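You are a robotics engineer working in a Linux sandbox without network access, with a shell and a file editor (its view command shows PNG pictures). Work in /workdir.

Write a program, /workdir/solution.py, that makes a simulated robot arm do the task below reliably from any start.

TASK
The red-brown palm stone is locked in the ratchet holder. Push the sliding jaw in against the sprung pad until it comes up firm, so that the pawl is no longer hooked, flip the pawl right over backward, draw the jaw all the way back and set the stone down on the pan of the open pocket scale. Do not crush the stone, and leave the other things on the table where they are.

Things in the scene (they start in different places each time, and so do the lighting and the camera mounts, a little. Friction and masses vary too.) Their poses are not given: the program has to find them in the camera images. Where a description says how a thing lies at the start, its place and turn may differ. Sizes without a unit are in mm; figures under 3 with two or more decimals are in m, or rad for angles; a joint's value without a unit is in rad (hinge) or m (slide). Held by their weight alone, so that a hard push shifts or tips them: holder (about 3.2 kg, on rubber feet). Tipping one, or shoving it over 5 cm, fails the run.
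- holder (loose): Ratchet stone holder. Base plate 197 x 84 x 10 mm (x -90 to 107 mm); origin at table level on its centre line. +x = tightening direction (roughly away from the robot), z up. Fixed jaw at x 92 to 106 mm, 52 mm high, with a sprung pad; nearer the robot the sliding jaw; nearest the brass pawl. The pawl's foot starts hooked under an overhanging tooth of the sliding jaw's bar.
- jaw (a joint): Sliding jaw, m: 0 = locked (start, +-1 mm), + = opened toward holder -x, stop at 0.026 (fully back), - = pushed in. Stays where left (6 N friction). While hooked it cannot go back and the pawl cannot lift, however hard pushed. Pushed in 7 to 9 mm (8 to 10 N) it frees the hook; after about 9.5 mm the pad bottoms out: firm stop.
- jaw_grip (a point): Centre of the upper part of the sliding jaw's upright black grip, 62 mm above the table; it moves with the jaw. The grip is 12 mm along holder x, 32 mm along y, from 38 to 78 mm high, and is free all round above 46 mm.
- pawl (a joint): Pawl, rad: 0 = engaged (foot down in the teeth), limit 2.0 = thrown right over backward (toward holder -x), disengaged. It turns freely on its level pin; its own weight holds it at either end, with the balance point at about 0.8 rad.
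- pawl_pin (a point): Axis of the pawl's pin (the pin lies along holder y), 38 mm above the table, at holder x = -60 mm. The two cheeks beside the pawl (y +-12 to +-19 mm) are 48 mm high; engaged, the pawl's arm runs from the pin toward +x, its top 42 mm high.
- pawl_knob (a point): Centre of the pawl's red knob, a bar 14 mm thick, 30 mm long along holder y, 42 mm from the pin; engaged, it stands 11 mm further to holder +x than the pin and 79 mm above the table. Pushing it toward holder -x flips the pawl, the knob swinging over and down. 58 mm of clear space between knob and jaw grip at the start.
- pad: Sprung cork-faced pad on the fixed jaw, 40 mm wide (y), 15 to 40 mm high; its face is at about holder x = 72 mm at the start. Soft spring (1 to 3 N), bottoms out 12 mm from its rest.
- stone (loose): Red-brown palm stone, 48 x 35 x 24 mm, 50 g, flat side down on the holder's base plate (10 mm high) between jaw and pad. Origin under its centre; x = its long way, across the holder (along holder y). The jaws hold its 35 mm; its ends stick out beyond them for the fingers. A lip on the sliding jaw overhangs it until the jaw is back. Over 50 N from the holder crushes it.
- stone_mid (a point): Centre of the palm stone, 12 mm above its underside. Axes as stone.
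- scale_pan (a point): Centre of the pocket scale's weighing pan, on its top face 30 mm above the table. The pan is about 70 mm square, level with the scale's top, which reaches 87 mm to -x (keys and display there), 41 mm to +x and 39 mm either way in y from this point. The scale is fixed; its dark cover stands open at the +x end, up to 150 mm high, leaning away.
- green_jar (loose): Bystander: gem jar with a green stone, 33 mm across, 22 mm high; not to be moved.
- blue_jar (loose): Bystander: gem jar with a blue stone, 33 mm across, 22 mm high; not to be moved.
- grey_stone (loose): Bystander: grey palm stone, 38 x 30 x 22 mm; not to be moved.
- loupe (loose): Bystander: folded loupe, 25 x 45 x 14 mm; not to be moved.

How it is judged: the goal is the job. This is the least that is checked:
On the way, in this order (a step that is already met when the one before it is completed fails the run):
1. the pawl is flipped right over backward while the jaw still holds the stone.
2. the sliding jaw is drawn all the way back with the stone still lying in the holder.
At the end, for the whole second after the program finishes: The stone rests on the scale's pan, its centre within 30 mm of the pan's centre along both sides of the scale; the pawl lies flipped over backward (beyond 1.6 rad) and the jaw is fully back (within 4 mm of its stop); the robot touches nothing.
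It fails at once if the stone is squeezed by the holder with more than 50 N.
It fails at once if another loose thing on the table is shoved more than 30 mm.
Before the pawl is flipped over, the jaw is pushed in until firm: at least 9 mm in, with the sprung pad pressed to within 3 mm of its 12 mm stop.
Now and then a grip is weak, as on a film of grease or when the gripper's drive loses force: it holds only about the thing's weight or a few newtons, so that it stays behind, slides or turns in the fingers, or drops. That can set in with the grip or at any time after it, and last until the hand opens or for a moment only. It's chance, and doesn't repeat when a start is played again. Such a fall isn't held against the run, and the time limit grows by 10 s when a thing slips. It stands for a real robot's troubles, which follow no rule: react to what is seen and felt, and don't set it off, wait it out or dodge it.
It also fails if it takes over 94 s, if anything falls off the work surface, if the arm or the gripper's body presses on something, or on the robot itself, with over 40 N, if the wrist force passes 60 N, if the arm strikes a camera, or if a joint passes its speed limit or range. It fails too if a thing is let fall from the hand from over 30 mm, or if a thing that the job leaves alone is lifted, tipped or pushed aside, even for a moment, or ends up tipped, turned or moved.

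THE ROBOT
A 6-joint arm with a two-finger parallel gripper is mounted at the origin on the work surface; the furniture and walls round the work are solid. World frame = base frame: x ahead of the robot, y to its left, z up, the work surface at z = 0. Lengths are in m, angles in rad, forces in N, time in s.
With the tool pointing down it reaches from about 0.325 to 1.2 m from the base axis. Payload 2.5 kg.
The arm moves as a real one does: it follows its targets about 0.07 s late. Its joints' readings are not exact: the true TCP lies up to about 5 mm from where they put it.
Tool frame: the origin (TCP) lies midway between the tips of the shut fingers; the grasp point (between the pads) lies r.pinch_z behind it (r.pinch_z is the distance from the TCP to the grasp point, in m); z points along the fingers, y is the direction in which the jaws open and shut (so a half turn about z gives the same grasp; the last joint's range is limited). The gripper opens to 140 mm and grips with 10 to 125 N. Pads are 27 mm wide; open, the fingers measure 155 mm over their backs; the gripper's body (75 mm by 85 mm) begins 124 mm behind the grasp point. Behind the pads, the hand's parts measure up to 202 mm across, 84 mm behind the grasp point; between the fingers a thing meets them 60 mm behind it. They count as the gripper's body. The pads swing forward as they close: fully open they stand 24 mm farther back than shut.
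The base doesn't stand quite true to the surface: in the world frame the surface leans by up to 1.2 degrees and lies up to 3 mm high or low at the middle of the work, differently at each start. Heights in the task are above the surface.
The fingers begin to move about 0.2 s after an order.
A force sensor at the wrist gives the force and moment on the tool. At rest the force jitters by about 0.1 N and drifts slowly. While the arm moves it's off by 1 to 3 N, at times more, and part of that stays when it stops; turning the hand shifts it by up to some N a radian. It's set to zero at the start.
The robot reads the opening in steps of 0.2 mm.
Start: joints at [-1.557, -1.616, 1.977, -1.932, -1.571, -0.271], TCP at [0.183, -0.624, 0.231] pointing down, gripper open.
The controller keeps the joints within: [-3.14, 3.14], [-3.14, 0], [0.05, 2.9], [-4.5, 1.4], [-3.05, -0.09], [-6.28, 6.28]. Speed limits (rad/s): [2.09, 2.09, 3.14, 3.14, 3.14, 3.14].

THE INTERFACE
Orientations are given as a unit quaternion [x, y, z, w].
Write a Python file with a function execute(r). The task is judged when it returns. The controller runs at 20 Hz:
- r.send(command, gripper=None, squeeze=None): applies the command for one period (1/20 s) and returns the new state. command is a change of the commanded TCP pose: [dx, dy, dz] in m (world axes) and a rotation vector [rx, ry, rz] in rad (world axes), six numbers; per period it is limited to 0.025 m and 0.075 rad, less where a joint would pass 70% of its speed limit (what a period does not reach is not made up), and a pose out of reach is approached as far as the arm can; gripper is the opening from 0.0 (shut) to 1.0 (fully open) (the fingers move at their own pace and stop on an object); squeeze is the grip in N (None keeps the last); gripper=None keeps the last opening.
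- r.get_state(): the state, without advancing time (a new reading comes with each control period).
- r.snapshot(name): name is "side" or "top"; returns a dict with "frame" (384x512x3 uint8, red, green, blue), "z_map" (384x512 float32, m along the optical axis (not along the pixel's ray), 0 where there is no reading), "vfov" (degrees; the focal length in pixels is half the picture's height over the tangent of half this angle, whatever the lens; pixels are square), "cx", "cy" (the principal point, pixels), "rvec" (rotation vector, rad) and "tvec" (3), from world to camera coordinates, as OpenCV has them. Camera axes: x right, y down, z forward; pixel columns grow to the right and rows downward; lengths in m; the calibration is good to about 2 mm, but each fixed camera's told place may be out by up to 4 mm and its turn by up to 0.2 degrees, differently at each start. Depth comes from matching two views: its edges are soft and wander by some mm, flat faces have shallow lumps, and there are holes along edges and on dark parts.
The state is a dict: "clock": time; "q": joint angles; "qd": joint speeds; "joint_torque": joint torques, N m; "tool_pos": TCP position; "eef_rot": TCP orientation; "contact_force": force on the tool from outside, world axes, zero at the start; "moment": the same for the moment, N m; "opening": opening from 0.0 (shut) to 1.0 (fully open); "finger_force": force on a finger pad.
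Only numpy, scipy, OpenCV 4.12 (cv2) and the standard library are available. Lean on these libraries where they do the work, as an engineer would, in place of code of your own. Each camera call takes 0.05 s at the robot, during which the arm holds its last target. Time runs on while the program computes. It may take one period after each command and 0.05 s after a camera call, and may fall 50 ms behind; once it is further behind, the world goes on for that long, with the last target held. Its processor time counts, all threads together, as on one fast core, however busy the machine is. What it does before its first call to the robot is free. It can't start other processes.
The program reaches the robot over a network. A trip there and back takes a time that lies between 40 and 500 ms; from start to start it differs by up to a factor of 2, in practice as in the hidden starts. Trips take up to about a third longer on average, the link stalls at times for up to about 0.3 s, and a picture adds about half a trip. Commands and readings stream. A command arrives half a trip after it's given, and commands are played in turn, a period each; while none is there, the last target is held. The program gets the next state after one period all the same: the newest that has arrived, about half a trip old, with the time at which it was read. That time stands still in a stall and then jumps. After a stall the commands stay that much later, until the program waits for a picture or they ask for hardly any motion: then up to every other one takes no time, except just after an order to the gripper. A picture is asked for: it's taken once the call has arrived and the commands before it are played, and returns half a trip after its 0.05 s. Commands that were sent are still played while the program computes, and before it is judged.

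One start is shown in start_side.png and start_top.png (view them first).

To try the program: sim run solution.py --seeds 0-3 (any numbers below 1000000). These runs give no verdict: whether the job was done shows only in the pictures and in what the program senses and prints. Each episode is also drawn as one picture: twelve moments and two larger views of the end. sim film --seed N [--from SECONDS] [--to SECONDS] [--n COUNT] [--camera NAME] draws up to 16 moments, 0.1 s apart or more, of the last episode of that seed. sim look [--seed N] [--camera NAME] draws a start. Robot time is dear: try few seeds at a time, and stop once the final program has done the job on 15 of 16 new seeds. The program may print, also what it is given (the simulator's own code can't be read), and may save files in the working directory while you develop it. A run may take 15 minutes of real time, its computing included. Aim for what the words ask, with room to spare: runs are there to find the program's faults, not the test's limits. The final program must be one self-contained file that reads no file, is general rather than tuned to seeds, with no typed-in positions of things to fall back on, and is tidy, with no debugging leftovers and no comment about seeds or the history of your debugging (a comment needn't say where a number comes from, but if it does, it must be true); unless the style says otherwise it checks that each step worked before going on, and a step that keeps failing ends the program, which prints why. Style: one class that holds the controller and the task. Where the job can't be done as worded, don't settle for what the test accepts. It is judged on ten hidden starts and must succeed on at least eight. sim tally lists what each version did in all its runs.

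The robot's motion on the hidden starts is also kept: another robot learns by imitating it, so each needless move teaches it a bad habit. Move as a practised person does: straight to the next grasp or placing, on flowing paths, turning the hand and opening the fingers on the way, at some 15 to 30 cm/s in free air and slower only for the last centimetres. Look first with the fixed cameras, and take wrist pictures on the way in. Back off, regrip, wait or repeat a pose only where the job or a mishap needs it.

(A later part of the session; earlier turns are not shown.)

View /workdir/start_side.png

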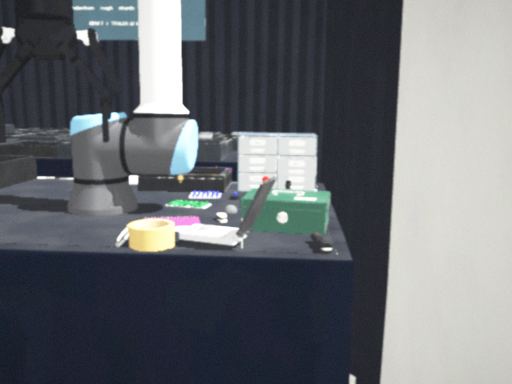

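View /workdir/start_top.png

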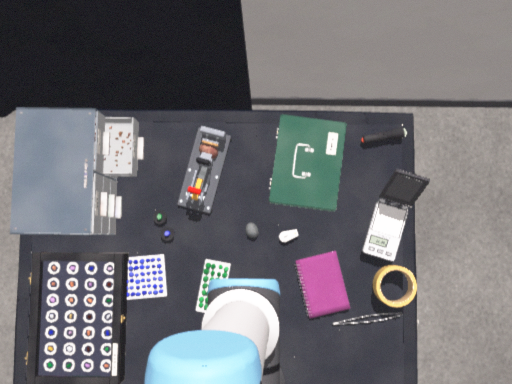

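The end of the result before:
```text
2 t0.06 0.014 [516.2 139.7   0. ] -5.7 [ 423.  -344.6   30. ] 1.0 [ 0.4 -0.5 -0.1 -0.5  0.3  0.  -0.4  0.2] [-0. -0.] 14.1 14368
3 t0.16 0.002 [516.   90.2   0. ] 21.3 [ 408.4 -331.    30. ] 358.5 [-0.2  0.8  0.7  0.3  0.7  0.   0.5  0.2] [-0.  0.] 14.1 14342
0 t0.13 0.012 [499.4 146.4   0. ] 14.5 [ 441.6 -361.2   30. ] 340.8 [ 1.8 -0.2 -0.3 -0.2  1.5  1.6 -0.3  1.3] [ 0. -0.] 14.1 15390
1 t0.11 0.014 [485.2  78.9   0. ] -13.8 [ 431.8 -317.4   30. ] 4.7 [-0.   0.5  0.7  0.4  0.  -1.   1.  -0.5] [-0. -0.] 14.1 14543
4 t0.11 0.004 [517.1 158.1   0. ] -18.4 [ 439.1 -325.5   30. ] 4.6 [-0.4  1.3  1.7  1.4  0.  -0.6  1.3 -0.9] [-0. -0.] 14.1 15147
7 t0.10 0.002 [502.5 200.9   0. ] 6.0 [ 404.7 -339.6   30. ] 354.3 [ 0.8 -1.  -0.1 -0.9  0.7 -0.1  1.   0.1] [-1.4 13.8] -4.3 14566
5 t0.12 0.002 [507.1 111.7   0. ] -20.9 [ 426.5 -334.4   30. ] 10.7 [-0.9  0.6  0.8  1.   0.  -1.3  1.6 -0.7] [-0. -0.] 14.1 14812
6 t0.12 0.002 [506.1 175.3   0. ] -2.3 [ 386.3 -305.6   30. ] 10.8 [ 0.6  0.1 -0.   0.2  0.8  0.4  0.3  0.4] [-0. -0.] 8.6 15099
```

```bash
cd /workdir; mkdir -p logs; cat > tail_log.py <<'E'

import pickle, time as _t
class Rec:
    def __init__(s,r): s.r=r; s.log=[]; s.pics=[]; s.job=None; s.phase=''; s.hook=None
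    def get_state(s): return s.r.get_state()
    def snapshot(s,n):
        p=s.r.snapshot(n); s.pics.append((n,p)); return p
    def send(s,c,gripper=None,squeeze=None):
        if s.hook: gripper=s.hook(s,gripper)
        st=s.r.send(c,gripper=gripper,squeeze=squeeze); j=s.job; j.state=st
        if not hasattr(s,'h0'): s.h0=j.holder.copy()
        inv=j.holder_axes.inv(); cmd=j.pos+j.level.inv().apply(c[:3])
        s.log.append((s.phase,np.r_[st['clock'],inv.apply(cmd-s.h0)*1000,inv.apply(j.tcp-s.h0)*1000,inv.apply(j.force),st['opening']*140,st['finger_force'],np.linalg.norm(c[:3])*20000]))
        return st
HOOK=globals().get('HOOK')
def execute(r):
    rec=Rec(r); j=StoneJob(rec); rec.job=j; rec.hook=HOOK
    for name in('push_jaw','flip_pawl','draw_jaw','pick','place','look_for_stone'):
        def wrap(f,name=name):
            def g(*a,**k):
                rec.phase=name; print('[%.1f %s]'%(j.state['clock'],name)); return f(*a,**k)
            return g
        setattr(j,name,wrap(getattr(j,name)))
    try: j.run()
    except RuntimeError as e: print('stopped:',e)
    finally:
        key='%d_%d'%(rec.h0[0]*1000,rec.h0[1]*1000)
        print('key',key,'yaw %.0f dx %.1f seen-prior %.1f'%(np.degrees(j.holder_yaw),j.holder_axes.inv().apply(j.holder-rec.h0)[0]*1000,(j.seen_surface-j.surface)*1000))
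        pickle.dump(dict(log=rec.log,pics=rec.pics,attrs={k:v for k,v in vars(j).items() if not callable(v) and k!='robot'}),open('logs/%s.pkl'%key,'wb'))
E
cat > show.py <<'E'
import pickle,sys,numpy as np,glob,os
f=max(glob.glob('logs/*.pkl'),key=os.path.getmtime) if sys.argv[1]=='-' else 'logs/%s.pkl'%sys.argv[1]
L=pickle.load(open(f,'rb'))['log'];ph=sys.argv[2].split(',');st=int(sys.argv[3]) if len(sys.argv)>3 else 1
for i,(p,v) in enumerate(L):
    if (p in ph or ph==['all']) and i%st==0: print('%-5s %5.2f | %6.1f %6.1f %6.1f | %6.1f %6.1f %6.1f | %5.1f %5.1f %5.1f | %5.1f %4.1f | %3.0f'%(p[:5],*v))
E
cat solution.py tail_log.py > dev.py; sim run dev.py --seeds 0; python3 show.py - all 2
```

```text
seed 0: ran (20.18 s)
  peaks (forces smoothed over 0.04 s; joint_speed as a share of its limit): {'wrist_N': 22.03, 'joint_speed': 0.34}
  printed:
    [0.0 push_jaw]
    jaw firm after 12.8 mm
    [8.5 flip_pawl]
    [11.1 draw_jaw]
    jaw still loose -4.5 mm before its end
    [18.0 push_jaw]
    stopped: the hand ran into something
    key 499_146 yaw 15 dx 2.2 seen-prior 3.9
seed 0 drawn, picture: /workdir/pics/film_10_0.png
1 run
push_  0.27 | -498.4 -662.4  236.5 | -499.3 -663.6  236.7 |  -0.0  -0.1  -0.0 | 139.9  0.0 |  31
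push_  0.39 | -495.0 -657.7  235.6 | -499.3 -663.6  236.7 |   0.0   0.0  -0.0 | 139.9  0.0 |  86
push_  0.50 | -488.1 -648.3  233.9 | -499.3 -663.6  236.7 |  -0.0  -0.0   0.0 | 139.9  0.0 | 141
push_  0.62 | -477.8 -634.3  231.3 | -498.0 -661.8  236.4 |  -1.0  -0.9   0.0 | 139.9  0.0 | 196
push_  0.70 | -464.2 -615.9  227.8 | -494.6 -657.2  235.5 |  -1.0  -0.3  -0.1 | 137.8  0.0 | 244
push_  0.82 | -448.6 -594.7  223.9 | -486.0 -645.5  233.3 |  -2.0  -0.9   0.3 | 109.4  0.0 | 269
push_  0.89 | -432.4 -572.6  219.8 | -477.9 -634.5  231.3 |  -1.1  -1.2  -1.0 |  90.6  0.0 | 278
push_  0.97 | -416.1 -550.4  215.6 | -466.9 -619.5  228.5 |  -1.9  -0.8  -0.6 |  69.7  0.0 | 278
push_  1.12 | -399.9 -528.3  211.5 | -444.9 -589.6  223.0 |  -0.8   0.8  -0.0 |  34.3  0.0 | 278
push_  1.23 | -383.6 -506.2  207.4 | -427.2 -565.6  218.5 |   0.1   0.2  -0.1 |   7.2  0.0 | 278
push_  1.30 | -367.3 -484.1  203.3 | -415.0 -549.0  215.4 |  -1.6   0.2  -0.3 |   0.0  0.0 | 278
push_  1.39 | -351.1 -462.0  199.2 | -400.1 -528.7  211.6 |  -0.3   1.1  -0.4 |   0.0  0.0 | 278
push_  1.49 | -334.8 -439.8  195.0 | -383.8 -506.6  207.5 |   0.1   0.8   0.1 |   0.0  0.0 | 278
push_  1.62 | -318.6 -417.7  190.9 | -362.1 -477.1  202.0 |  -0.4   1.2   1.2 |   0.0  0.0 | 278
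push_  1.68 | -302.3 -395.6  186.8 | -352.7 -464.2  199.6 |  -1.2   0.3  -0.4 |   0.0  0.0 | 278
push_  1.78 | -286.0 -373.5  182.7 | -336.4 -442.1  195.5 |  -2.7   1.4  -0.6 |   0.0  0.0 | 278
push_  1.93 | -269.8 -351.3  178.6 | -314.0 -411.5  189.7 |   4.3   6.2  -0.7 |   0.0  0.0 | 278
push_  2.02 | -253.5 -329.2  174.4 | -302.2 -395.8  186.9 |  -1.2  -0.8  -0.2 |   0.0  0.0 | 278
push_  2.08 | -237.2 -307.1  170.3 | -293.0 -383.2  184.6 |  -1.9   0.0  -0.0 |   0.0  0.0 | 278
push_  2.22 | -221.0 -285.0  166.2 | -271.3 -353.7  179.0 |  -3.2  -0.3   0.5 |   0.0  0.0 | 278
push_  2.31 | -204.7 -262.9  162.1 | -256.4 -333.4  175.2 |  -2.0   1.3   1.3 |   0.0  0.0 | 278
push_  2.42 | -188.5 -240.7  158.0 | -237.4 -307.6  170.4 |  -2.1   0.3  -1.0 |   0.0  0.0 | 278
push_  2.48 | -172.2 -218.6  153.8 | -228.0 -294.7  168.0 |  -3.0  -0.1  -0.3 |   0.0  0.0 | 278
push_  2.60 | -155.9 -196.5  149.7 | -210.0 -270.2  163.5 |  -3.8  -1.6   0.0 |   0.0  0.0 | 278
push_  2.70 | -139.7 -174.4  145.6 | -194.1 -248.6  159.4 |  -2.7   0.7  -1.0 |   0.0  0.0 | 278
push_  2.81 | -123.4 -152.2  141.5 | -176.5 -224.6  155.0 |  -2.6  -0.4  -0.4 |   0.0  0.0 | 278
push_  2.91 | -107.2 -130.1  137.3 | -160.2 -202.5  150.9 |  -2.7  -1.2  -0.3 |   0.0  0.0 | 278
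push_  2.97 |  -90.9 -108.0  133.2 | -150.7 -189.6  148.5 |  -2.5  -0.2   0.9 |   0.0  0.0 | 278
push_  3.08 |  -74.6  -85.9  129.1 | -131.8 -163.8  143.7 |  -2.0   0.5   0.8 |   0.0  0.0 | 278
push_  3.21 |  -58.4  -63.8  125.0 | -111.4 -136.2  138.5 |  -4.0  -1.5   0.0 |   0.0  0.0 | 278
push_  3.27 |  -42.2  -41.7  120.9 | -102.0 -123.3  136.1 |  -3.0  -1.1   0.7 |   0.0  0.0 | 275
push_  3.42 |  -28.2  -22.8  115.7 |  -76.2  -88.2  129.6 |  -4.2  -0.9   0.8 |   0.0  0.0 | 227
push_  3.48 |  -18.6   -9.7  107.6 |  -66.7  -75.3  127.2 |  -3.1  -0.1  -0.5 |   0.0  0.0 | 167
push_  3.62 |  -13.3   -2.5   97.7 |  -43.8  -44.2  121.4 |  -4.0  -0.9  -1.3 |   0.0  0.0 | 127
push_  3.70 |  -11.5   -0.0   85.9 |  -32.8  -29.3  117.8 |  -3.0  -0.7   0.8 |   0.0  0.0 | 125
push_  3.81 |  -11.5    0.0   73.9 |  -20.8  -13.0  110.1 |  -2.3  -0.2  -0.1 |   0.0  0.0 | 119
push_  3.92 |  -11.2    0.0   64.7 |  -14.1   -3.7   99.7 |  -2.6  -0.2  -0.4 |   0.0  0.0 |  77
push_  4.02 |   -8.1   -0.0   62.0 |  -11.6   -0.3   88.2 |  -3.2   0.2   0.5 |   0.0  0.0 |  39
push_  4.12 |   -5.5    0.0   62.0 |  -11.5    0.1   76.2 |  -3.2  -1.9  -0.2 |   0.0  0.0 |  15
push_  4.21 |   -5.5    0.0   62.0 |  -11.4    0.1   66.9 |  -3.4  -1.5  -0.8 |   0.0  0.0 |   0
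push_  4.32 |   -5.5    0.0   62.0 |   -9.2    0.1   62.0 |  -3.7  -1.0  -0.8 |   0.0  0.0 |   0
push_  4.38 |   -5.5    0.0   62.0 |   -6.7    0.0   61.9 |  -3.4  -0.8  -0.1 |   0.0  0.0 |   0
push_  4.53 |   -4.7    0.0   62.0 |   -5.5   -0.0   62.0 |  -3.5  -0.9  -0.0 |   0.0  0.0 |  16
push_  4.61 |   -3.1   -0.0   62.0 |   -5.5   -0.0   62.0 |  -3.6  -1.0   0.0 |   0.0  0.0 |  16
push_  4.72 |   -1.5    0.0   62.0 |   -5.4    0.0   62.0 |  -3.8  -1.1  -0.0 |   0.0  0.0 |  16
push_  4.81 |    0.1    0.0   62.0 |   -4.6    0.0   62.0 |  -3.9  -1.4  -0.1 |   0.0  0.0 |  16
push_  4.92 |    1.7   -0.0   62.0 |   -3.0    0.0   62.0 |  -3.3  -1.0   0.1 |   0.0  0.0 |  16
push_  5.02 |    3.3    0.0   62.0 |   -1.6   -0.0   62.0 |  -3.7  -1.3  -0.0 |   0.0  0.0 |  16
push_  5.09 |    4.7    0.0   62.0 |   -0.6    0.0   62.0 |  -3.7  -1.0  -0.3 |   0.0  0.0 |  12
push_  5.22 |    6.2   -0.0   62.0 |    1.4    0.0   61.9 | -10.7  -1.7   4.6 |   0.0  3.6 |  16
push_  5.32 |    7.4    0.0   62.0 |    2.6   -0.0   61.9 | -10.9  -1.5   6.2 |   0.0  3.7 |  12
push_  5.42 |    8.1   -0.0   62.0 |    4.1   -0.0   61.9 | -11.2  -1.3   6.4 |   0.0  3.8 |   4
push_  5.52 |    8.5   -0.0   62.0 |    5.5   -0.0   61.9 | -11.8  -1.9   7.2 |   0.0  4.0 |   4
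push_  5.60 |    8.9   -0.0   62.0 |    6.6   -0.1   61.9 | -11.9  -1.8   7.2 |   0.0  4.1 |   4
push_  5.71 |    9.2   -0.0   62.0 |    7.6   -0.1   61.9 | -11.9  -2.1   7.5 |   0.0  4.2 |   2
push_  5.83 |    9.2   -0.0   62.0 |    8.0   -0.1   61.9 | -12.1  -2.0   7.6 |   0.0  4.3 |   0
push_  5.92 |    9.5   -0.0   62.0 |    8.4   -0.1   61.9 | -12.0  -2.0   7.7 |   0.0  4.3 |   4
push_  6.00 |    9.9   -0.0   62.0 |    8.7   -0.1   61.9 | -11.8  -1.9   7.8 |   0.0  4.3 |   4
push_  6.10 |   10.1   -0.0   62.0 |    8.8   -0.1   61.9 | -12.2  -1.8   7.8 |   0.0  4.3 |   1
push_  6.18 |   10.1   -0.0   62.0 |    8.9   -0.1   61.9 | -12.4  -2.0   7.9 |   0.0  4.4 |   1
push_  6.33 |   10.4   -0.0   62.0 |    9.4   -0.1   61.9 | -12.4  -2.2   8.0 |   0.0  4.4 |   4
push_  6.42 |   10.8   -0.0   62.0 |    9.6   -0.1   61.9 | -12.3  -1.9   7.7 |   0.0  4.4 |   4
push_  6.52 |   10.9   -0.0   62.0 |    9.7   -0.1   61.9 | -12.5  -2.1   7.9 |   0.0  4.4 |   0
push_  6.62 |   11.1   -0.0   62.0 |   10.0   -0.1   61.9 | -12.5  -1.9   8.0 |   0.0  4.5 |   2
push_  6.72 |   11.4   -0.0   62.0 |   10.3   -0.1   61.9 | -12.6  -2.1   8.0 |   0.0  4.5 |   4
push_  6.83 |   11.7   -0.0   62.0 |   10.5   -0.1   61.9 | -12.5  -2.0   8.2 |   0.0  4.5 |   2
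push_  6.92 |   11.9   -0.0   62.0 |   10.7   -0.1   61.9 | -12.8  -1.8   8.1 |   0.0  4.6 |   1
push_  7.01 |   12.1   -0.0   62.0 |   10.9   -0.1   61.9 | -12.8  -2.2   8.2 |   0.0  4.6 |   2
push_  7.12 |   12.4   -0.0   62.0 |   11.3   -0.1   61.9 | -12.8  -2.1   8.2 |   0.0  4.6 |   4
push_  7.22 |   12.6   -0.0   62.0 |   11.4   -0.1   61.9 | -12.9  -2.0   8.3 |   0.0  4.6 |   1
push_  7.31 |   12.8   -0.0   62.0 |   11.6   -0.1   61.9 | -12.8  -2.1   8.2 |   0.0  4.6 |   1
push_  7.38 |   12.9   -0.0   62.0 |   11.8   -0.1   61.9 | -12.8  -2.4   8.3 |   0.0  4.7 |   1
push_  7.51 |   13.3   -0.0   62.0 |   12.2   -0.1   61.9 | -12.9  -2.1   8.2 |   0.0  4.7 |   4
push_  7.61 |   13.6   -0.0   62.0 |   12.3   -0.1   61.9 | -12.9  -2.2   8.4 |   0.0  4.7 |   2
push_  7.72 |   13.7   -0.0   62.0 |   12.6   -0.1   61.9 | -12.8  -2.2   8.4 |   0.0  4.7 |   2
push_  7.83 |   14.0   -0.0   62.0 |   12.9   -0.1   61.9 | -12.9  -2.2   8.4 |   0.0  4.8 |   3
push_  7.92 |   14.4   -0.0   62.0 |   13.2   -0.1   61.9 | -13.0  -2.2   8.7 |   0.0  4.8 |   3
push_  8.00 |   14.5   -0.0   62.0 |   13.3   -0.1   61.9 | -13.1  -2.3   8.6 |   0.0  4.8 |   1
push_  8.12 |   14.7    0.0   62.0 |   13.6   -0.1   61.9 | -13.2  -2.3   8.7 |   0.0  4.9 |   3
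push_  8.22 |   15.1   -0.0   62.0 |   13.9   -0.1   61.9 | -14.4  -2.5   9.9 |   0.0  5.5 |   4
push_  8.32 |   15.2    0.0   62.0 |   14.0   -0.1   61.9 | -15.0  -2.3  10.5 |   0.0  5.8 |   1
push_  8.43 |   15.3    0.0   62.0 |   14.1   -0.1   61.9 | -16.7  -2.6  12.0 |   0.0  6.6 |   1
flip_  8.52 |   14.7   -0.0   62.1 |   14.3   -0.1   61.8 | -18.7  -2.4  13.6 |   0.0  7.6 |  15
flip_  8.62 |    8.8   -0.0   62.8 |   14.5   -0.1   61.8 | -19.7  -2.7  14.8 |   0.0  8.0 |  74
flip_  8.72 |   -2.2   -0.0   64.1 |   14.5   -0.1   61.8 | -18.4  -2.5  13.8 |   0.0  7.6 | 119
flip_  8.82 |  -13.8   -0.0   65.4 |   13.7   -0.1   62.1 |  -2.9  -1.0  -0.7 |   0.0  0.1 | 114
flip_  8.86 |  -24.0   -0.0   66.0 |   12.2   -0.1   62.4 |  -2.8  -1.1  -0.6 |   0.0  0.0 |  99
flip_  8.97 |  -33.1   -0.0   66.0 |    1.9   -0.1   63.6 |  -3.3  -1.9   0.8 |   0.0  0.0 |  89
flip_  9.10 |  -42.0    0.0   66.0 |  -11.8   -0.0   65.2 |  -3.9  -1.2   0.2 |   0.0  0.0 |  89
flip_  9.21 |  -50.9   -0.0   66.0 |  -23.0   -0.0   65.9 |  -4.5  -1.8  -0.6 |   0.0  0.0 |  89
flip_  9.31 |  -59.9    0.0   66.0 |  -32.2   -0.0   66.0 |  -3.7  -1.7  -0.3 |   0.0  0.0 |  89
flip_  9.43 |  -68.9   -0.0   67.9 |  -42.6   -0.0   66.0 |  -3.1  -0.9   1.1 |   0.0  0.1 |  93
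flip_  9.53 |  -74.4   -0.0   74.1 |  -51.5   -0.0   66.0 |  -2.7  -0.8  -0.5 |   0.0  0.2 |  85
flip_  9.62 |  -75.8   -0.0   85.0 |  -59.7   -0.0   66.1 |  -2.3  -1.4   0.2 |   0.0  0.0 | 118
flip_  9.72 |  -75.7   -0.0   96.9 |  -68.1    0.0   67.7 |  -4.0  -1.1  -1.3 |   0.0  0.0 | 119
flip_  9.82 |  -73.0    0.0  106.3 |  -74.1    0.1   73.3 |  -3.8  -1.1  -1.1 |   0.0  0.0 |  87
flip_  9.92 |  -66.1    0.0  110.6 |  -75.9    0.1   82.6 |  -3.9  -0.6  -0.9 |   0.0  0.0 |  87
flip_  9.99 |  -53.4   -0.0  110.7 |  -75.9    0.0   91.6 |  -4.0   0.2  -0.6 |   0.0  0.0 | 142
flip_ 10.12 |  -35.1   -0.0  109.6 |  -73.1   -0.0  105.5 |  -3.8  -0.7   0.3 |   0.0  0.0 | 195
flip_ 10.18 |  -15.3   -0.0  108.4 |  -69.8   -0.0  108.8 |  -4.2  -0.5   0.5 |   0.0  0.0 | 199
flip_ 10.32 |    4.5   -0.0  107.2 |  -55.8   -0.0  111.0 |  -4.9  -1.6   0.3 |   0.0  0.0 | 199
flip_ 10.41 |   24.3   -0.0  106.1 |  -40.3   -0.0  110.1 |  -4.9  -0.4   0.5 |   0.0  0.0 | 198
flip_ 10.51 |   41.3   -0.0  104.9 |  -20.6   -0.0  108.9 |  -3.5  -2.0   0.5 |   0.0  0.0 | 155
flip_ 10.61 |   52.0    0.0  100.4 |   -0.8   -0.0  107.6 |  -3.6  -2.1  -0.1 |   0.0  0.0 | 107
flip_ 10.72 |   57.8   -0.0   91.9 |   20.6   -0.0  106.3 |  -3.2  -1.7   1.4 |   0.0  0.0 | 108
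flip_ 10.80 |   59.2    0.0   79.8 |   35.7   -0.1  105.4 |  -3.9  -2.0   0.5 |   0.0  0.0 | 121
flip_ 10.93 |   59.2    0.0   68.7 |   51.2   -0.1  101.0 |  -2.6  -2.0   0.4 |   0.0  0.0 | 103
flip_ 11.02 |   59.2    0.0   62.7 |   57.1   -0.1   93.8 |  -2.5  -1.6   1.3 |   0.0  0.0 |  44
draw_ 11.51 |   59.2    0.0   62.0 |   59.2    0.0   61.9 |  -3.5  -1.1  -0.1 |   0.0  0.0 |   0
draw_ 11.62 |   55.2    0.0   62.0 |   59.2    0.0   62.0 |  -3.6  -1.0  -0.0 |   0.0  0.0 |  40
draw_ 11.73 |   51.2    0.0   62.0 |   59.2    0.0   62.0 |  -3.4  -1.0   0.0 |   0.0  0.0 |  40
draw_ 11.82 |   47.2   -0.0   62.0 |   58.2   -0.1   62.0 |  -3.3  -1.2   0.5 |   0.0  0.0 |  40
draw_ 11.91 |   43.2   -0.0   62.0 |   55.0   -0.0   62.0 |  -3.1  -1.3   0.5 |   0.0  0.0 |  40
draw_ 12.03 |   39.2   -0.0   62.0 |   50.6   -0.0   62.1 |  -1.0  -1.5  -3.3 |   0.0  1.7 |  40
draw_ 12.13 |   35.2    0.0   62.0 |   46.9    0.0   62.1 |   1.0  -0.7  -4.1 |   0.0  2.2 |  40
draw_ 12.21 |   31.2    0.0   62.0 |   43.9    0.0   62.1 |   1.3  -0.8  -3.9 |   0.0  2.4 |  40
draw_ 12.33 |   27.2   -0.0   62.0 |   39.0    0.1   62.1 |   3.3   0.3  -5.1 |   0.0  3.2 |  40
draw_ 12.38 |   23.2   -0.0   62.0 |   37.0    0.1   62.1 |   2.8   0.6  -5.7 |   0.0  3.2 |  40
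draw_ 12.53 |   19.8    0.0   62.0 |   31.0    0.1   62.1 |   3.1   1.5  -5.3 |   0.0  3.2 |  29
draw_ 12.62 |   19.4   -0.0   62.0 |   27.7    0.1   62.1 |   2.9   1.2  -5.2 |   0.0  3.2 |   4
draw_ 12.72 |   19.0    0.0   62.0 |   23.3    0.2   62.1 |   2.9   1.2  -5.4 |   0.0  3.2 |   4
draw_ 12.83 |   18.6   -0.0   62.0 |   20.2    0.2   62.0 |   2.1   1.3  -4.8 |   0.0  3.0 |   4
draw_ 12.92 |   18.5    0.0   62.0 |   19.7    0.2   62.0 |   2.6   1.3  -5.6 |   0.0  3.0 |   0
draw_ 13.00 |   18.3   -0.0   62.0 |   19.4    0.2   62.0 |   2.8   1.3  -5.4 |   0.0  3.0 |   3
draw_ 13.08 |   18.0   -0.0   62.0 |   19.1    0.2   62.0 |   2.9   1.5  -5.2 |   0.0  3.0 |   2
draw_ 13.22 |   17.6    0.0   62.0 |   18.8    0.2   62.0 |   2.9   1.5  -5.3 |   0.0  3.0 |   4
draw_ 13.30 |   17.4   -0.0   62.0 |   18.6    0.2   62.0 |   2.7   1.4  -5.7 |   0.0  3.0 |   2
draw_ 13.42 |   17.1    0.0   62.0 |   18.2    0.2   62.0 |   2.6   1.7  -5.3 |   0.0  3.0 |   4
draw_ 13.53 |   16.7   -0.0   62.0 |   17.8    0.2   62.0 |   2.6   1.8  -5.4 |   0.0  3.0 |   3
draw_ 13.63 |   16.4   -0.0   62.0 |   17.6    0.2   62.0 |   2.6   1.8  -5.4 |   0.0  3.0 |   2
draw_ 13.68 |   16.3   -0.0   62.0 |   17.5    0.2   62.0 |   2.8   1.8  -5.3 |   0.0  3.0 |   0
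draw_ 13.83 |   16.0    0.0   62.0 |   16.9    0.2   62.0 |   2.3   1.7  -5.4 |   0.0  3.0 |   4
draw_ 13.90 |   15.6    0.0   62.0 |   16.7    0.2   62.0 |   2.5   1.7  -5.2 |   0.0  3.0 |   4
draw_ 14.03 |   15.3    0.0   62.0 |   16.5    0.2   62.0 |   2.6   1.8  -5.4 |   0.0  3.0 |   2
draw_ 14.13 |   15.1    0.0   62.0 |   16.2    0.2   62.0 |   2.7   1.9  -5.4 |   0.0  3.0 |   3
draw_ 14.21 |   14.8    0.0   62.0 |   16.0    0.2   62.0 |   2.7   1.8  -5.1 |   0.0  3.0 |   3
draw_ 14.33 |   14.5    0.0   62.0 |   15.7    0.2   62.0 |   2.6   1.9  -5.3 |   0.0  3.0 |   3
draw_ 14.42 |   14.3    0.0   62.0 |   15.3    0.2   62.0 |   2.7   2.0  -5.2 |   0.0  3.0 |   2
draw_ 14.53 |   13.9    0.0   62.0 |   15.0    0.2   62.0 |   2.8   1.9  -5.2 |   0.0  3.0 |   4
draw_ 14.62 |   13.6    0.0   62.0 |   14.7    0.2   62.0 |   2.5   1.7  -5.5 |   0.0  3.0 |   3
draw_ 14.70 |   13.3   -0.0   62.0 |   14.6    0.2   62.0 |   2.6   1.8  -5.2 |   0.0  3.0 |   2
draw_ 14.80 |   13.2    0.0   62.0 |   14.3    0.2   62.0 |   2.6   1.9  -5.4 |   0.0  3.0 |   2
draw_ 14.93 |   12.8   -0.0   62.0 |   13.9    0.2   62.1 |   6.4   1.9  -8.7 |   0.0  4.9 |   4
draw_ 15.03 |   12.8   -0.0   62.0 |   13.7    0.2   62.1 |   5.8   1.4  -8.4 |   0.0  4.6 |   0
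draw_ 15.12 |   12.8   -0.0   62.0 |   13.6    0.2   62.1 |   5.8   1.0  -8.6 |   0.0  4.6 |   0
draw_ 15.19 |   12.8   -0.0   62.0 |   13.3    0.1   62.1 |   5.7   0.7  -8.4 |   0.0  4.5 |   0
draw_ 15.32 |   12.8   -0.0   62.0 |   13.3    0.1   62.1 |   5.7   0.6  -8.6 |   0.0  4.6 |   0
draw_ 15.43 |   12.8   -0.0   62.0 |   13.3    0.1   62.1 |   5.8   0.5  -8.5 |   0.0  4.6 |   0
draw_ 15.53 |   12.8   -0.0   62.0 |   13.3    0.1   62.1 |   5.6   0.6  -8.7 |   0.0  4.6 |   0
draw_ 15.62 |   12.8   -0.0   62.0 |   13.3    0.1   62.1 |   5.8   0.7  -8.6 |   0.0  4.6 |   0
draw_ 15.73 |   12.8   -0.0   62.0 |   13.3    0.1   62.1 |   5.7   0.6  -8.5 |   0.0  4.6 |   0
draw_ 15.83 |   12.8   -0.0   62.0 |   13.3    0.1   62.1 |   5.7   0.7  -8.4 |   0.0  4.6 |   0
draw_ 15.93 |   12.8   -0.0   62.0 |   13.3    0.1   62.1 |   5.7   0.6  -8.7 |   0.0  4.6 |   0
draw_ 16.03 |   12.8   -0.0   62.0 |   13.3    0.1   62.1 |   5.7   0.5  -8.4 |   0.0  4.6 |   0
draw_ 16.09 |   12.8   -0.0   62.0 |   13.3    0.1   62.1 |   5.7   0.5  -8.4 |   0.0  4.6 |   0
draw_ 16.19 |   12.8   -0.0   62.0 |   13.3    0.1   62.1 |   5.9   0.6  -8.6 |   0.0  4.6 |   0
draw_ 16.32 |   12.8   -0.0   62.0 |   13.3    0.1   62.1 |   5.6   0.6  -8.5 |   0.0  4.6 |   0
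draw_ 16.40 |   12.8   -0.0   62.0 |   13.3    0.1   62.1 |   5.6   0.5  -8.6 |   0.0  4.6 |   0
draw_ 16.50 |   12.8   -0.0   62.0 |   13.3    0.1   62.1 |   5.7   0.6  -8.7 |   0.0  4.6 |   0
draw_ 16.62 |   12.8   -0.0   62.0 |   13.3    0.1   62.1 |   5.7   0.6  -8.5 |   0.0  4.6 |   0
draw_ 16.72 |   12.8   -0.0   62.0 |   13.3    0.1   62.1 |   5.7   0.7  -8.4 |   0.0  4.6 |   0
draw_ 16.82 |   12.8   -0.0   62.0 |   13.3    0.1   62.1 |   5.7   0.5  -8.5 |   0.0  4.6 |   0
draw_ 16.93 |   12.8   -0.0   62.0 |   13.3    0.1   62.1 |   5.8   0.5  -8.4 |   0.0  4.6 |   0
draw_ 17.02 |   12.8   -0.0   62.0 |   13.3    0.1   62.1 |   5.6   0.5  -8.6 |   0.0  4.6 |   0
draw_ 17.10 |   12.8   -0.0   62.0 |   13.3    0.1   62.1 |   5.8   0.7  -8.5 |   0.0  4.6 |   0
draw_ 17.22 |   12.8   -0.0   62.0 |   13.3    0.1   62.1 |   5.7   0.6  -8.6 |   0.0  4.6 |   0
draw_ 17.32 |   12.8   -0.0   62.0 |   13.3    0.1   62.1 |   5.7   0.6  -8.8 |   0.0  4.6 |   0
draw_ 17.42 |   12.8   -0.0   62.0 |   13.3    0.1   62.1 |   5.6   0.5  -8.7 |   0.0  4.6 |   0
draw_ 17.52 |   12.8   -0.0   62.0 |   13.3    0.1   62.1 |   5.6   0.7  -8.4 |   0.0  4.6 |   0
draw_ 17.62 |   12.8   -0.0   62.0 |   13.3    0.1   62.1 |   5.7   0.5  -8.6 |   0.0  4.6 |   0
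draw_ 17.73 |   12.8   -0.0   62.0 |   13.3    0.1   62.1 |   5.6   0.7  -8.7 |   0.0  4.6 |   0
draw_ 17.82 |   12.8   -0.0   62.0 |   13.3    0.1   62.1 |   5.8   0.4  -8.6 |   0.0  4.6 |   0
draw_ 17.90 |   12.8   -0.0   62.0 |   13.3    0.1   62.1 |   5.7   0.7  -8.5 |   0.0  4.6 |   0
draw_ 18.00 |   12.8   -0.0   62.0 |   13.3    0.1   62.1 |   5.8   0.7  -8.4 |   0.0  4.6 |   0
push_ 18.09 |   12.8   -0.0   65.0 |   13.3    0.1   62.1 |   5.5   0.6  -8.5 |   0.0  4.6 |  45
push_ 18.23 |   12.8    0.0   74.0 |   13.3    0.1   62.1 |   5.7   0.4  -8.5 |   0.0  4.6 | 105
push_ 18.31 |   12.0    0.0   88.9 |   13.2    0.1   62.2 |   5.8  -0.2  -9.4 |   0.0  4.6 | 162
push_ 18.38 |    8.7   -0.0  101.9 |   13.1    0.1   63.6 |   5.6  -1.4  -8.6 |   0.0  4.4 | 120
push_ 18.51 |    3.3    0.0  107.5 |   12.9    0.0   74.0 |   5.2  -1.5  -9.5 |  -0.0  4.4 |  69
push_ 18.62 |   12.5    0.0   84.2 |   12.4   -0.1   88.5 |  -2.9  -0.4  -1.5 |  -0.0  0.0 | 538
```

View /workdir/pics/film_10_0.png

```bash
cd /workdir; python3 show.py - all 1 | awk '($2>5.0&&$2<5.4)||($2>8.0&&$2<8.9)||($2>11.85&&$2<12.5)||($2>14.75&&$2<15.3)'; sim film --seed 0 --from 4.5 --to 16 --n 6 --camera side
```

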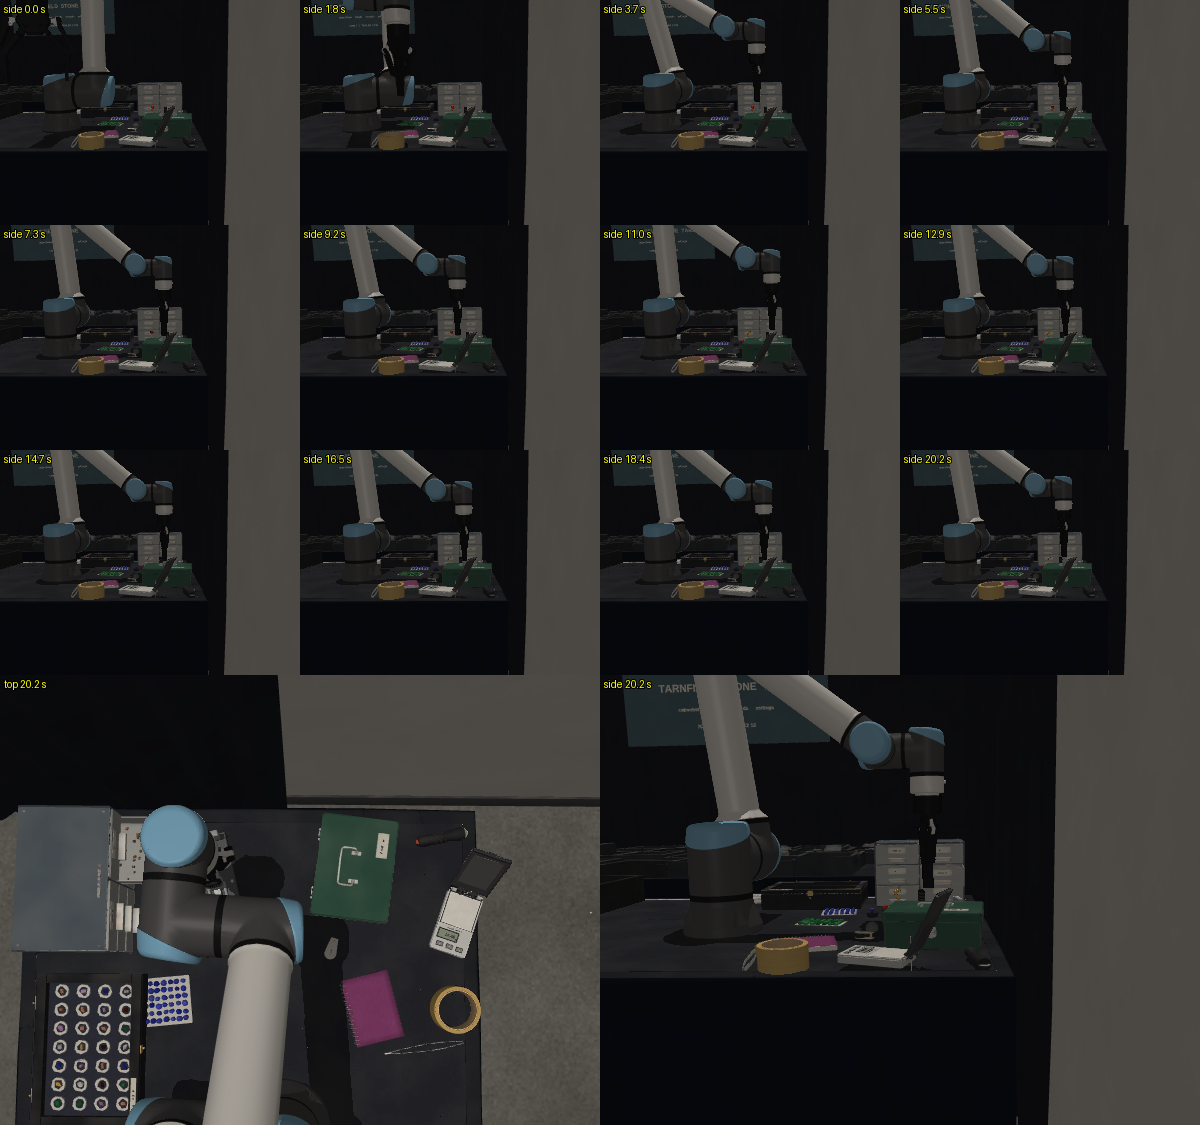

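```text
push_  5.02 |    3.3    0.0   62.0 |   -1.6   -0.0   62.0 |  -3.7  -1.3  -0.0 |   0.0  0.0 |  16
push_  5.04 |    4.1    0.0   62.0 |   -1.3   -0.0   62.0 |  -3.9  -1.4  -0.2 |   0.0  0.0 |  16
push_  5.09 |    4.7    0.0   62.0 |   -0.6    0.0   62.0 |  -3.7  -1.0  -0.3 |   0.0  0.0 |  12
push_  5.17 |    5.4   -0.0   62.0 |    0.6    0.0   62.0 |  -4.1  -1.7  -0.3 |   0.0  0.0 |  14
push_  5.22 |    6.2   -0.0   62.0 |    1.4    0.0   61.9 | -10.7  -1.7   4.6 |   0.0  3.6 |  16
push_  5.28 |    6.8    0.0   62.0 |    2.0   -0.0   61.9 | -11.0  -1.6   6.7 |   0.0  3.6 |  12
push_  5.32 |    7.4    0.0   62.0 |    2.6   -0.0   61.9 | -10.9  -1.5   6.2 |   0.0  3.7 |  12
push_  5.37 |    7.9   -0.0   62.0 |    3.4   -0.0   61.9 | -10.9  -1.4   6.7 |   0.0  3.8 |  10
push_  8.07 |   14.6   -0.0   62.0 |   13.4   -0.1   61.9 | -13.2  -2.2   8.7 |   0.0  4.8 |   1
push_  8.12 |   14.7    0.0   62.0 |   13.6   -0.1   61.9 | -13.2  -2.3   8.7 |   0.0  4.9 |   3
push_  8.17 |   14.9   -0.0   62.0 |   13.8   -0.1   61.9 | -13.7  -2.4   8.9 |   0.0  5.1 |   3
push_  8.22 |   15.1   -0.0   62.0 |   13.9   -0.1   61.9 | -14.4  -2.5   9.9 |   0.0  5.5 |   4
push_  8.28 |   15.2    0.0   62.0 |   13.9   -0.1   61.9 | -14.7  -2.4  10.2 |   0.0  5.7 |   2
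push_  8.32 |   15.2    0.0   62.0 |   14.0   -0.1   61.9 | -15.0  -2.3  10.5 |   0.0  5.8 |   1
push_  8.38 |   15.3   -0.0   62.0 |   14.0   -0.1   61.9 | -15.8  -2.6  10.8 |   0.0  6.1 |   1
push_  8.43 |   15.3    0.0   62.0 |   14.1   -0.1   61.9 | -16.7  -2.6  12.0 |   0.0  6.6 |   1
push_  8.47 |   15.4   -0.0   62.0 |   14.2   -0.1   61.8 | -17.8  -2.5  12.9 |   0.0  7.1 |   2
flip_  8.52 |   14.7   -0.0   62.1 |   14.3   -0.1   61.8 | -18.7  -2.4  13.6 |   0.0  7.6 |  15
flip_  8.56 |   12.5   -0.0   62.4 |   14.4   -0.1   61.8 | -19.0  -2.4  14.4 |   0.0  7.8 |  44
flip_  8.62 |    8.8   -0.0   62.8 |   14.5   -0.1   61.8 | -19.7  -2.7  14.8 |   0.0  8.0 |  74
flip_  8.67 |    3.7   -0.0   63.4 |   14.5   -0.1   61.8 | -19.9  -2.6  14.9 |   0.0  8.1 | 103
flip_  8.72 |   -2.2   -0.0   64.1 |   14.5   -0.1   61.8 | -18.4  -2.5  13.8 |   0.0  7.6 | 119
flip_  8.77 |   -8.1   -0.0   64.8 |   14.3   -0.2   61.9 | -12.2  -3.0   7.0 |   0.0  4.4 | 119
flip_  8.82 |  -13.8   -0.0   65.4 |   13.7   -0.1   62.1 |  -2.9  -1.0  -0.7 |   0.0  0.1 | 114
flip_  8.83 |  -19.1    0.0   65.8 |   13.2   -0.1   62.2 |  -2.3  -1.0  -0.4 |   0.0  0.0 | 106
flip_  8.86 |  -24.0   -0.0   66.0 |   12.2   -0.1   62.4 |  -2.8  -1.1  -0.6 |   0.0  0.0 |  99
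draw_ 11.87 |   45.2    0.0   62.0 |   56.7   -0.1   62.0 |  -4.0  -1.2   0.1 |   0.0  0.0 |  40
draw_ 11.91 |   43.2   -0.0   62.0 |   55.0   -0.0   62.0 |  -3.1  -1.3   0.5 |   0.0  0.0 |  40
draw_ 11.94 |   41.2    0.0   62.0 |   53.7   -0.0   62.0 |  -2.9  -1.3  -0.0 |   0.0  0.0 |  40
draw_ 12.03 |   39.2   -0.0   62.0 |   50.6   -0.0   62.1 |  -1.0  -1.5  -3.3 |   0.0  1.7 |  40
draw_ 12.08 |   37.2   -0.0   62.0 |   48.7   -0.0   62.1 |   1.0  -0.8  -3.7 |   0.0  2.0 |  40
draw_ 12.13 |   35.2    0.0   62.0 |   46.9    0.0   62.1 |   1.0  -0.7  -4.1 |   0.0  2.2 |  40
draw_ 12.16 |   33.2    0.0   62.0 |   45.9    0.0   62.1 |   1.3  -0.4  -4.2 |   0.0  2.2 |  40
draw_ 12.21 |   31.2    0.0   62.0 |   43.9    0.0   62.1 |   1.3  -0.8  -3.9 |   0.0  2.4 |  40
draw_ 12.28 |   29.2    0.0   62.0 |   41.0    0.1   62.1 |   2.2   0.1  -4.9 |   0.0  2.8 |  40
draw_ 12.33 |   27.2   -0.0   62.0 |   39.0    0.1   62.1 |   3.3   0.3  -5.1 |   0.0  3.2 |  40
draw_ 12.38 |   25.2    0.0   62.0 |   37.0    0.1   62.1 |   2.8   0.6  -5.7 |   0.0  3.2 |  40
draw_ 12.38 |   23.2   -0.0   62.0 |   37.0    0.1   62.1 |   2.8   0.6  -5.7 |   0.0  3.2 |  40
draw_ 12.43 |   21.2    0.0   62.0 |   35.3    0.1   62.1 |   2.8   0.8  -5.8 |   0.0  3.2 |  40
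draw_ 14.80 |   13.2    0.0   62.0 |   14.3    0.2   62.0 |   2.6   1.9  -5.4 |   0.0  3.0 |   2
draw_ 14.88 |   13.0    0.0   62.0 |   14.0    0.2   62.1 |   4.6   1.9  -6.8 |   0.0  4.0 |   3
draw_ 14.93 |   12.8   -0.0   62.0 |   13.9    0.2   62.1 |   6.4   1.9  -8.7 |   0.0  4.9 |   4
draw_ 14.98 |   12.8   -0.0   62.0 |   13.8    0.2   62.1 |   5.2   1.5  -8.1 |   0.0  4.4 |   1
draw_ 15.03 |   12.8   -0.0   62.0 |   13.7    0.2   62.1 |   5.8   1.4  -8.4 |   0.0  4.6 |   0
draw_ 15.07 |   12.8   -0.0   62.0 |   13.7    0.2   62.1 |   5.7   1.4  -8.4 |   0.0  4.6 |   0
draw_ 15.12 |   12.8   -0.0   62.0 |   13.6    0.2   62.1 |   5.8   1.0  -8.6 |   0.0  4.6 |   0
draw_ 15.14 |   12.8   -0.0   62.0 |   13.5    0.2   62.1 |   5.6   1.1  -8.7 |   0.0  4.6 |   0
draw_ 15.19 |   12.8   -0.0   62.0 |   13.3    0.1   62.1 |   5.7   0.7  -8.4 |   0.0  4.5 |   0
draw_ 15.28 |   12.8   -0.0   62.0 |   13.3    0.1   62.1 |   5.8   0.5  -8.6 |   0.0  4.6 |   0
picture: /workdir/pics/part_0_0.png
```

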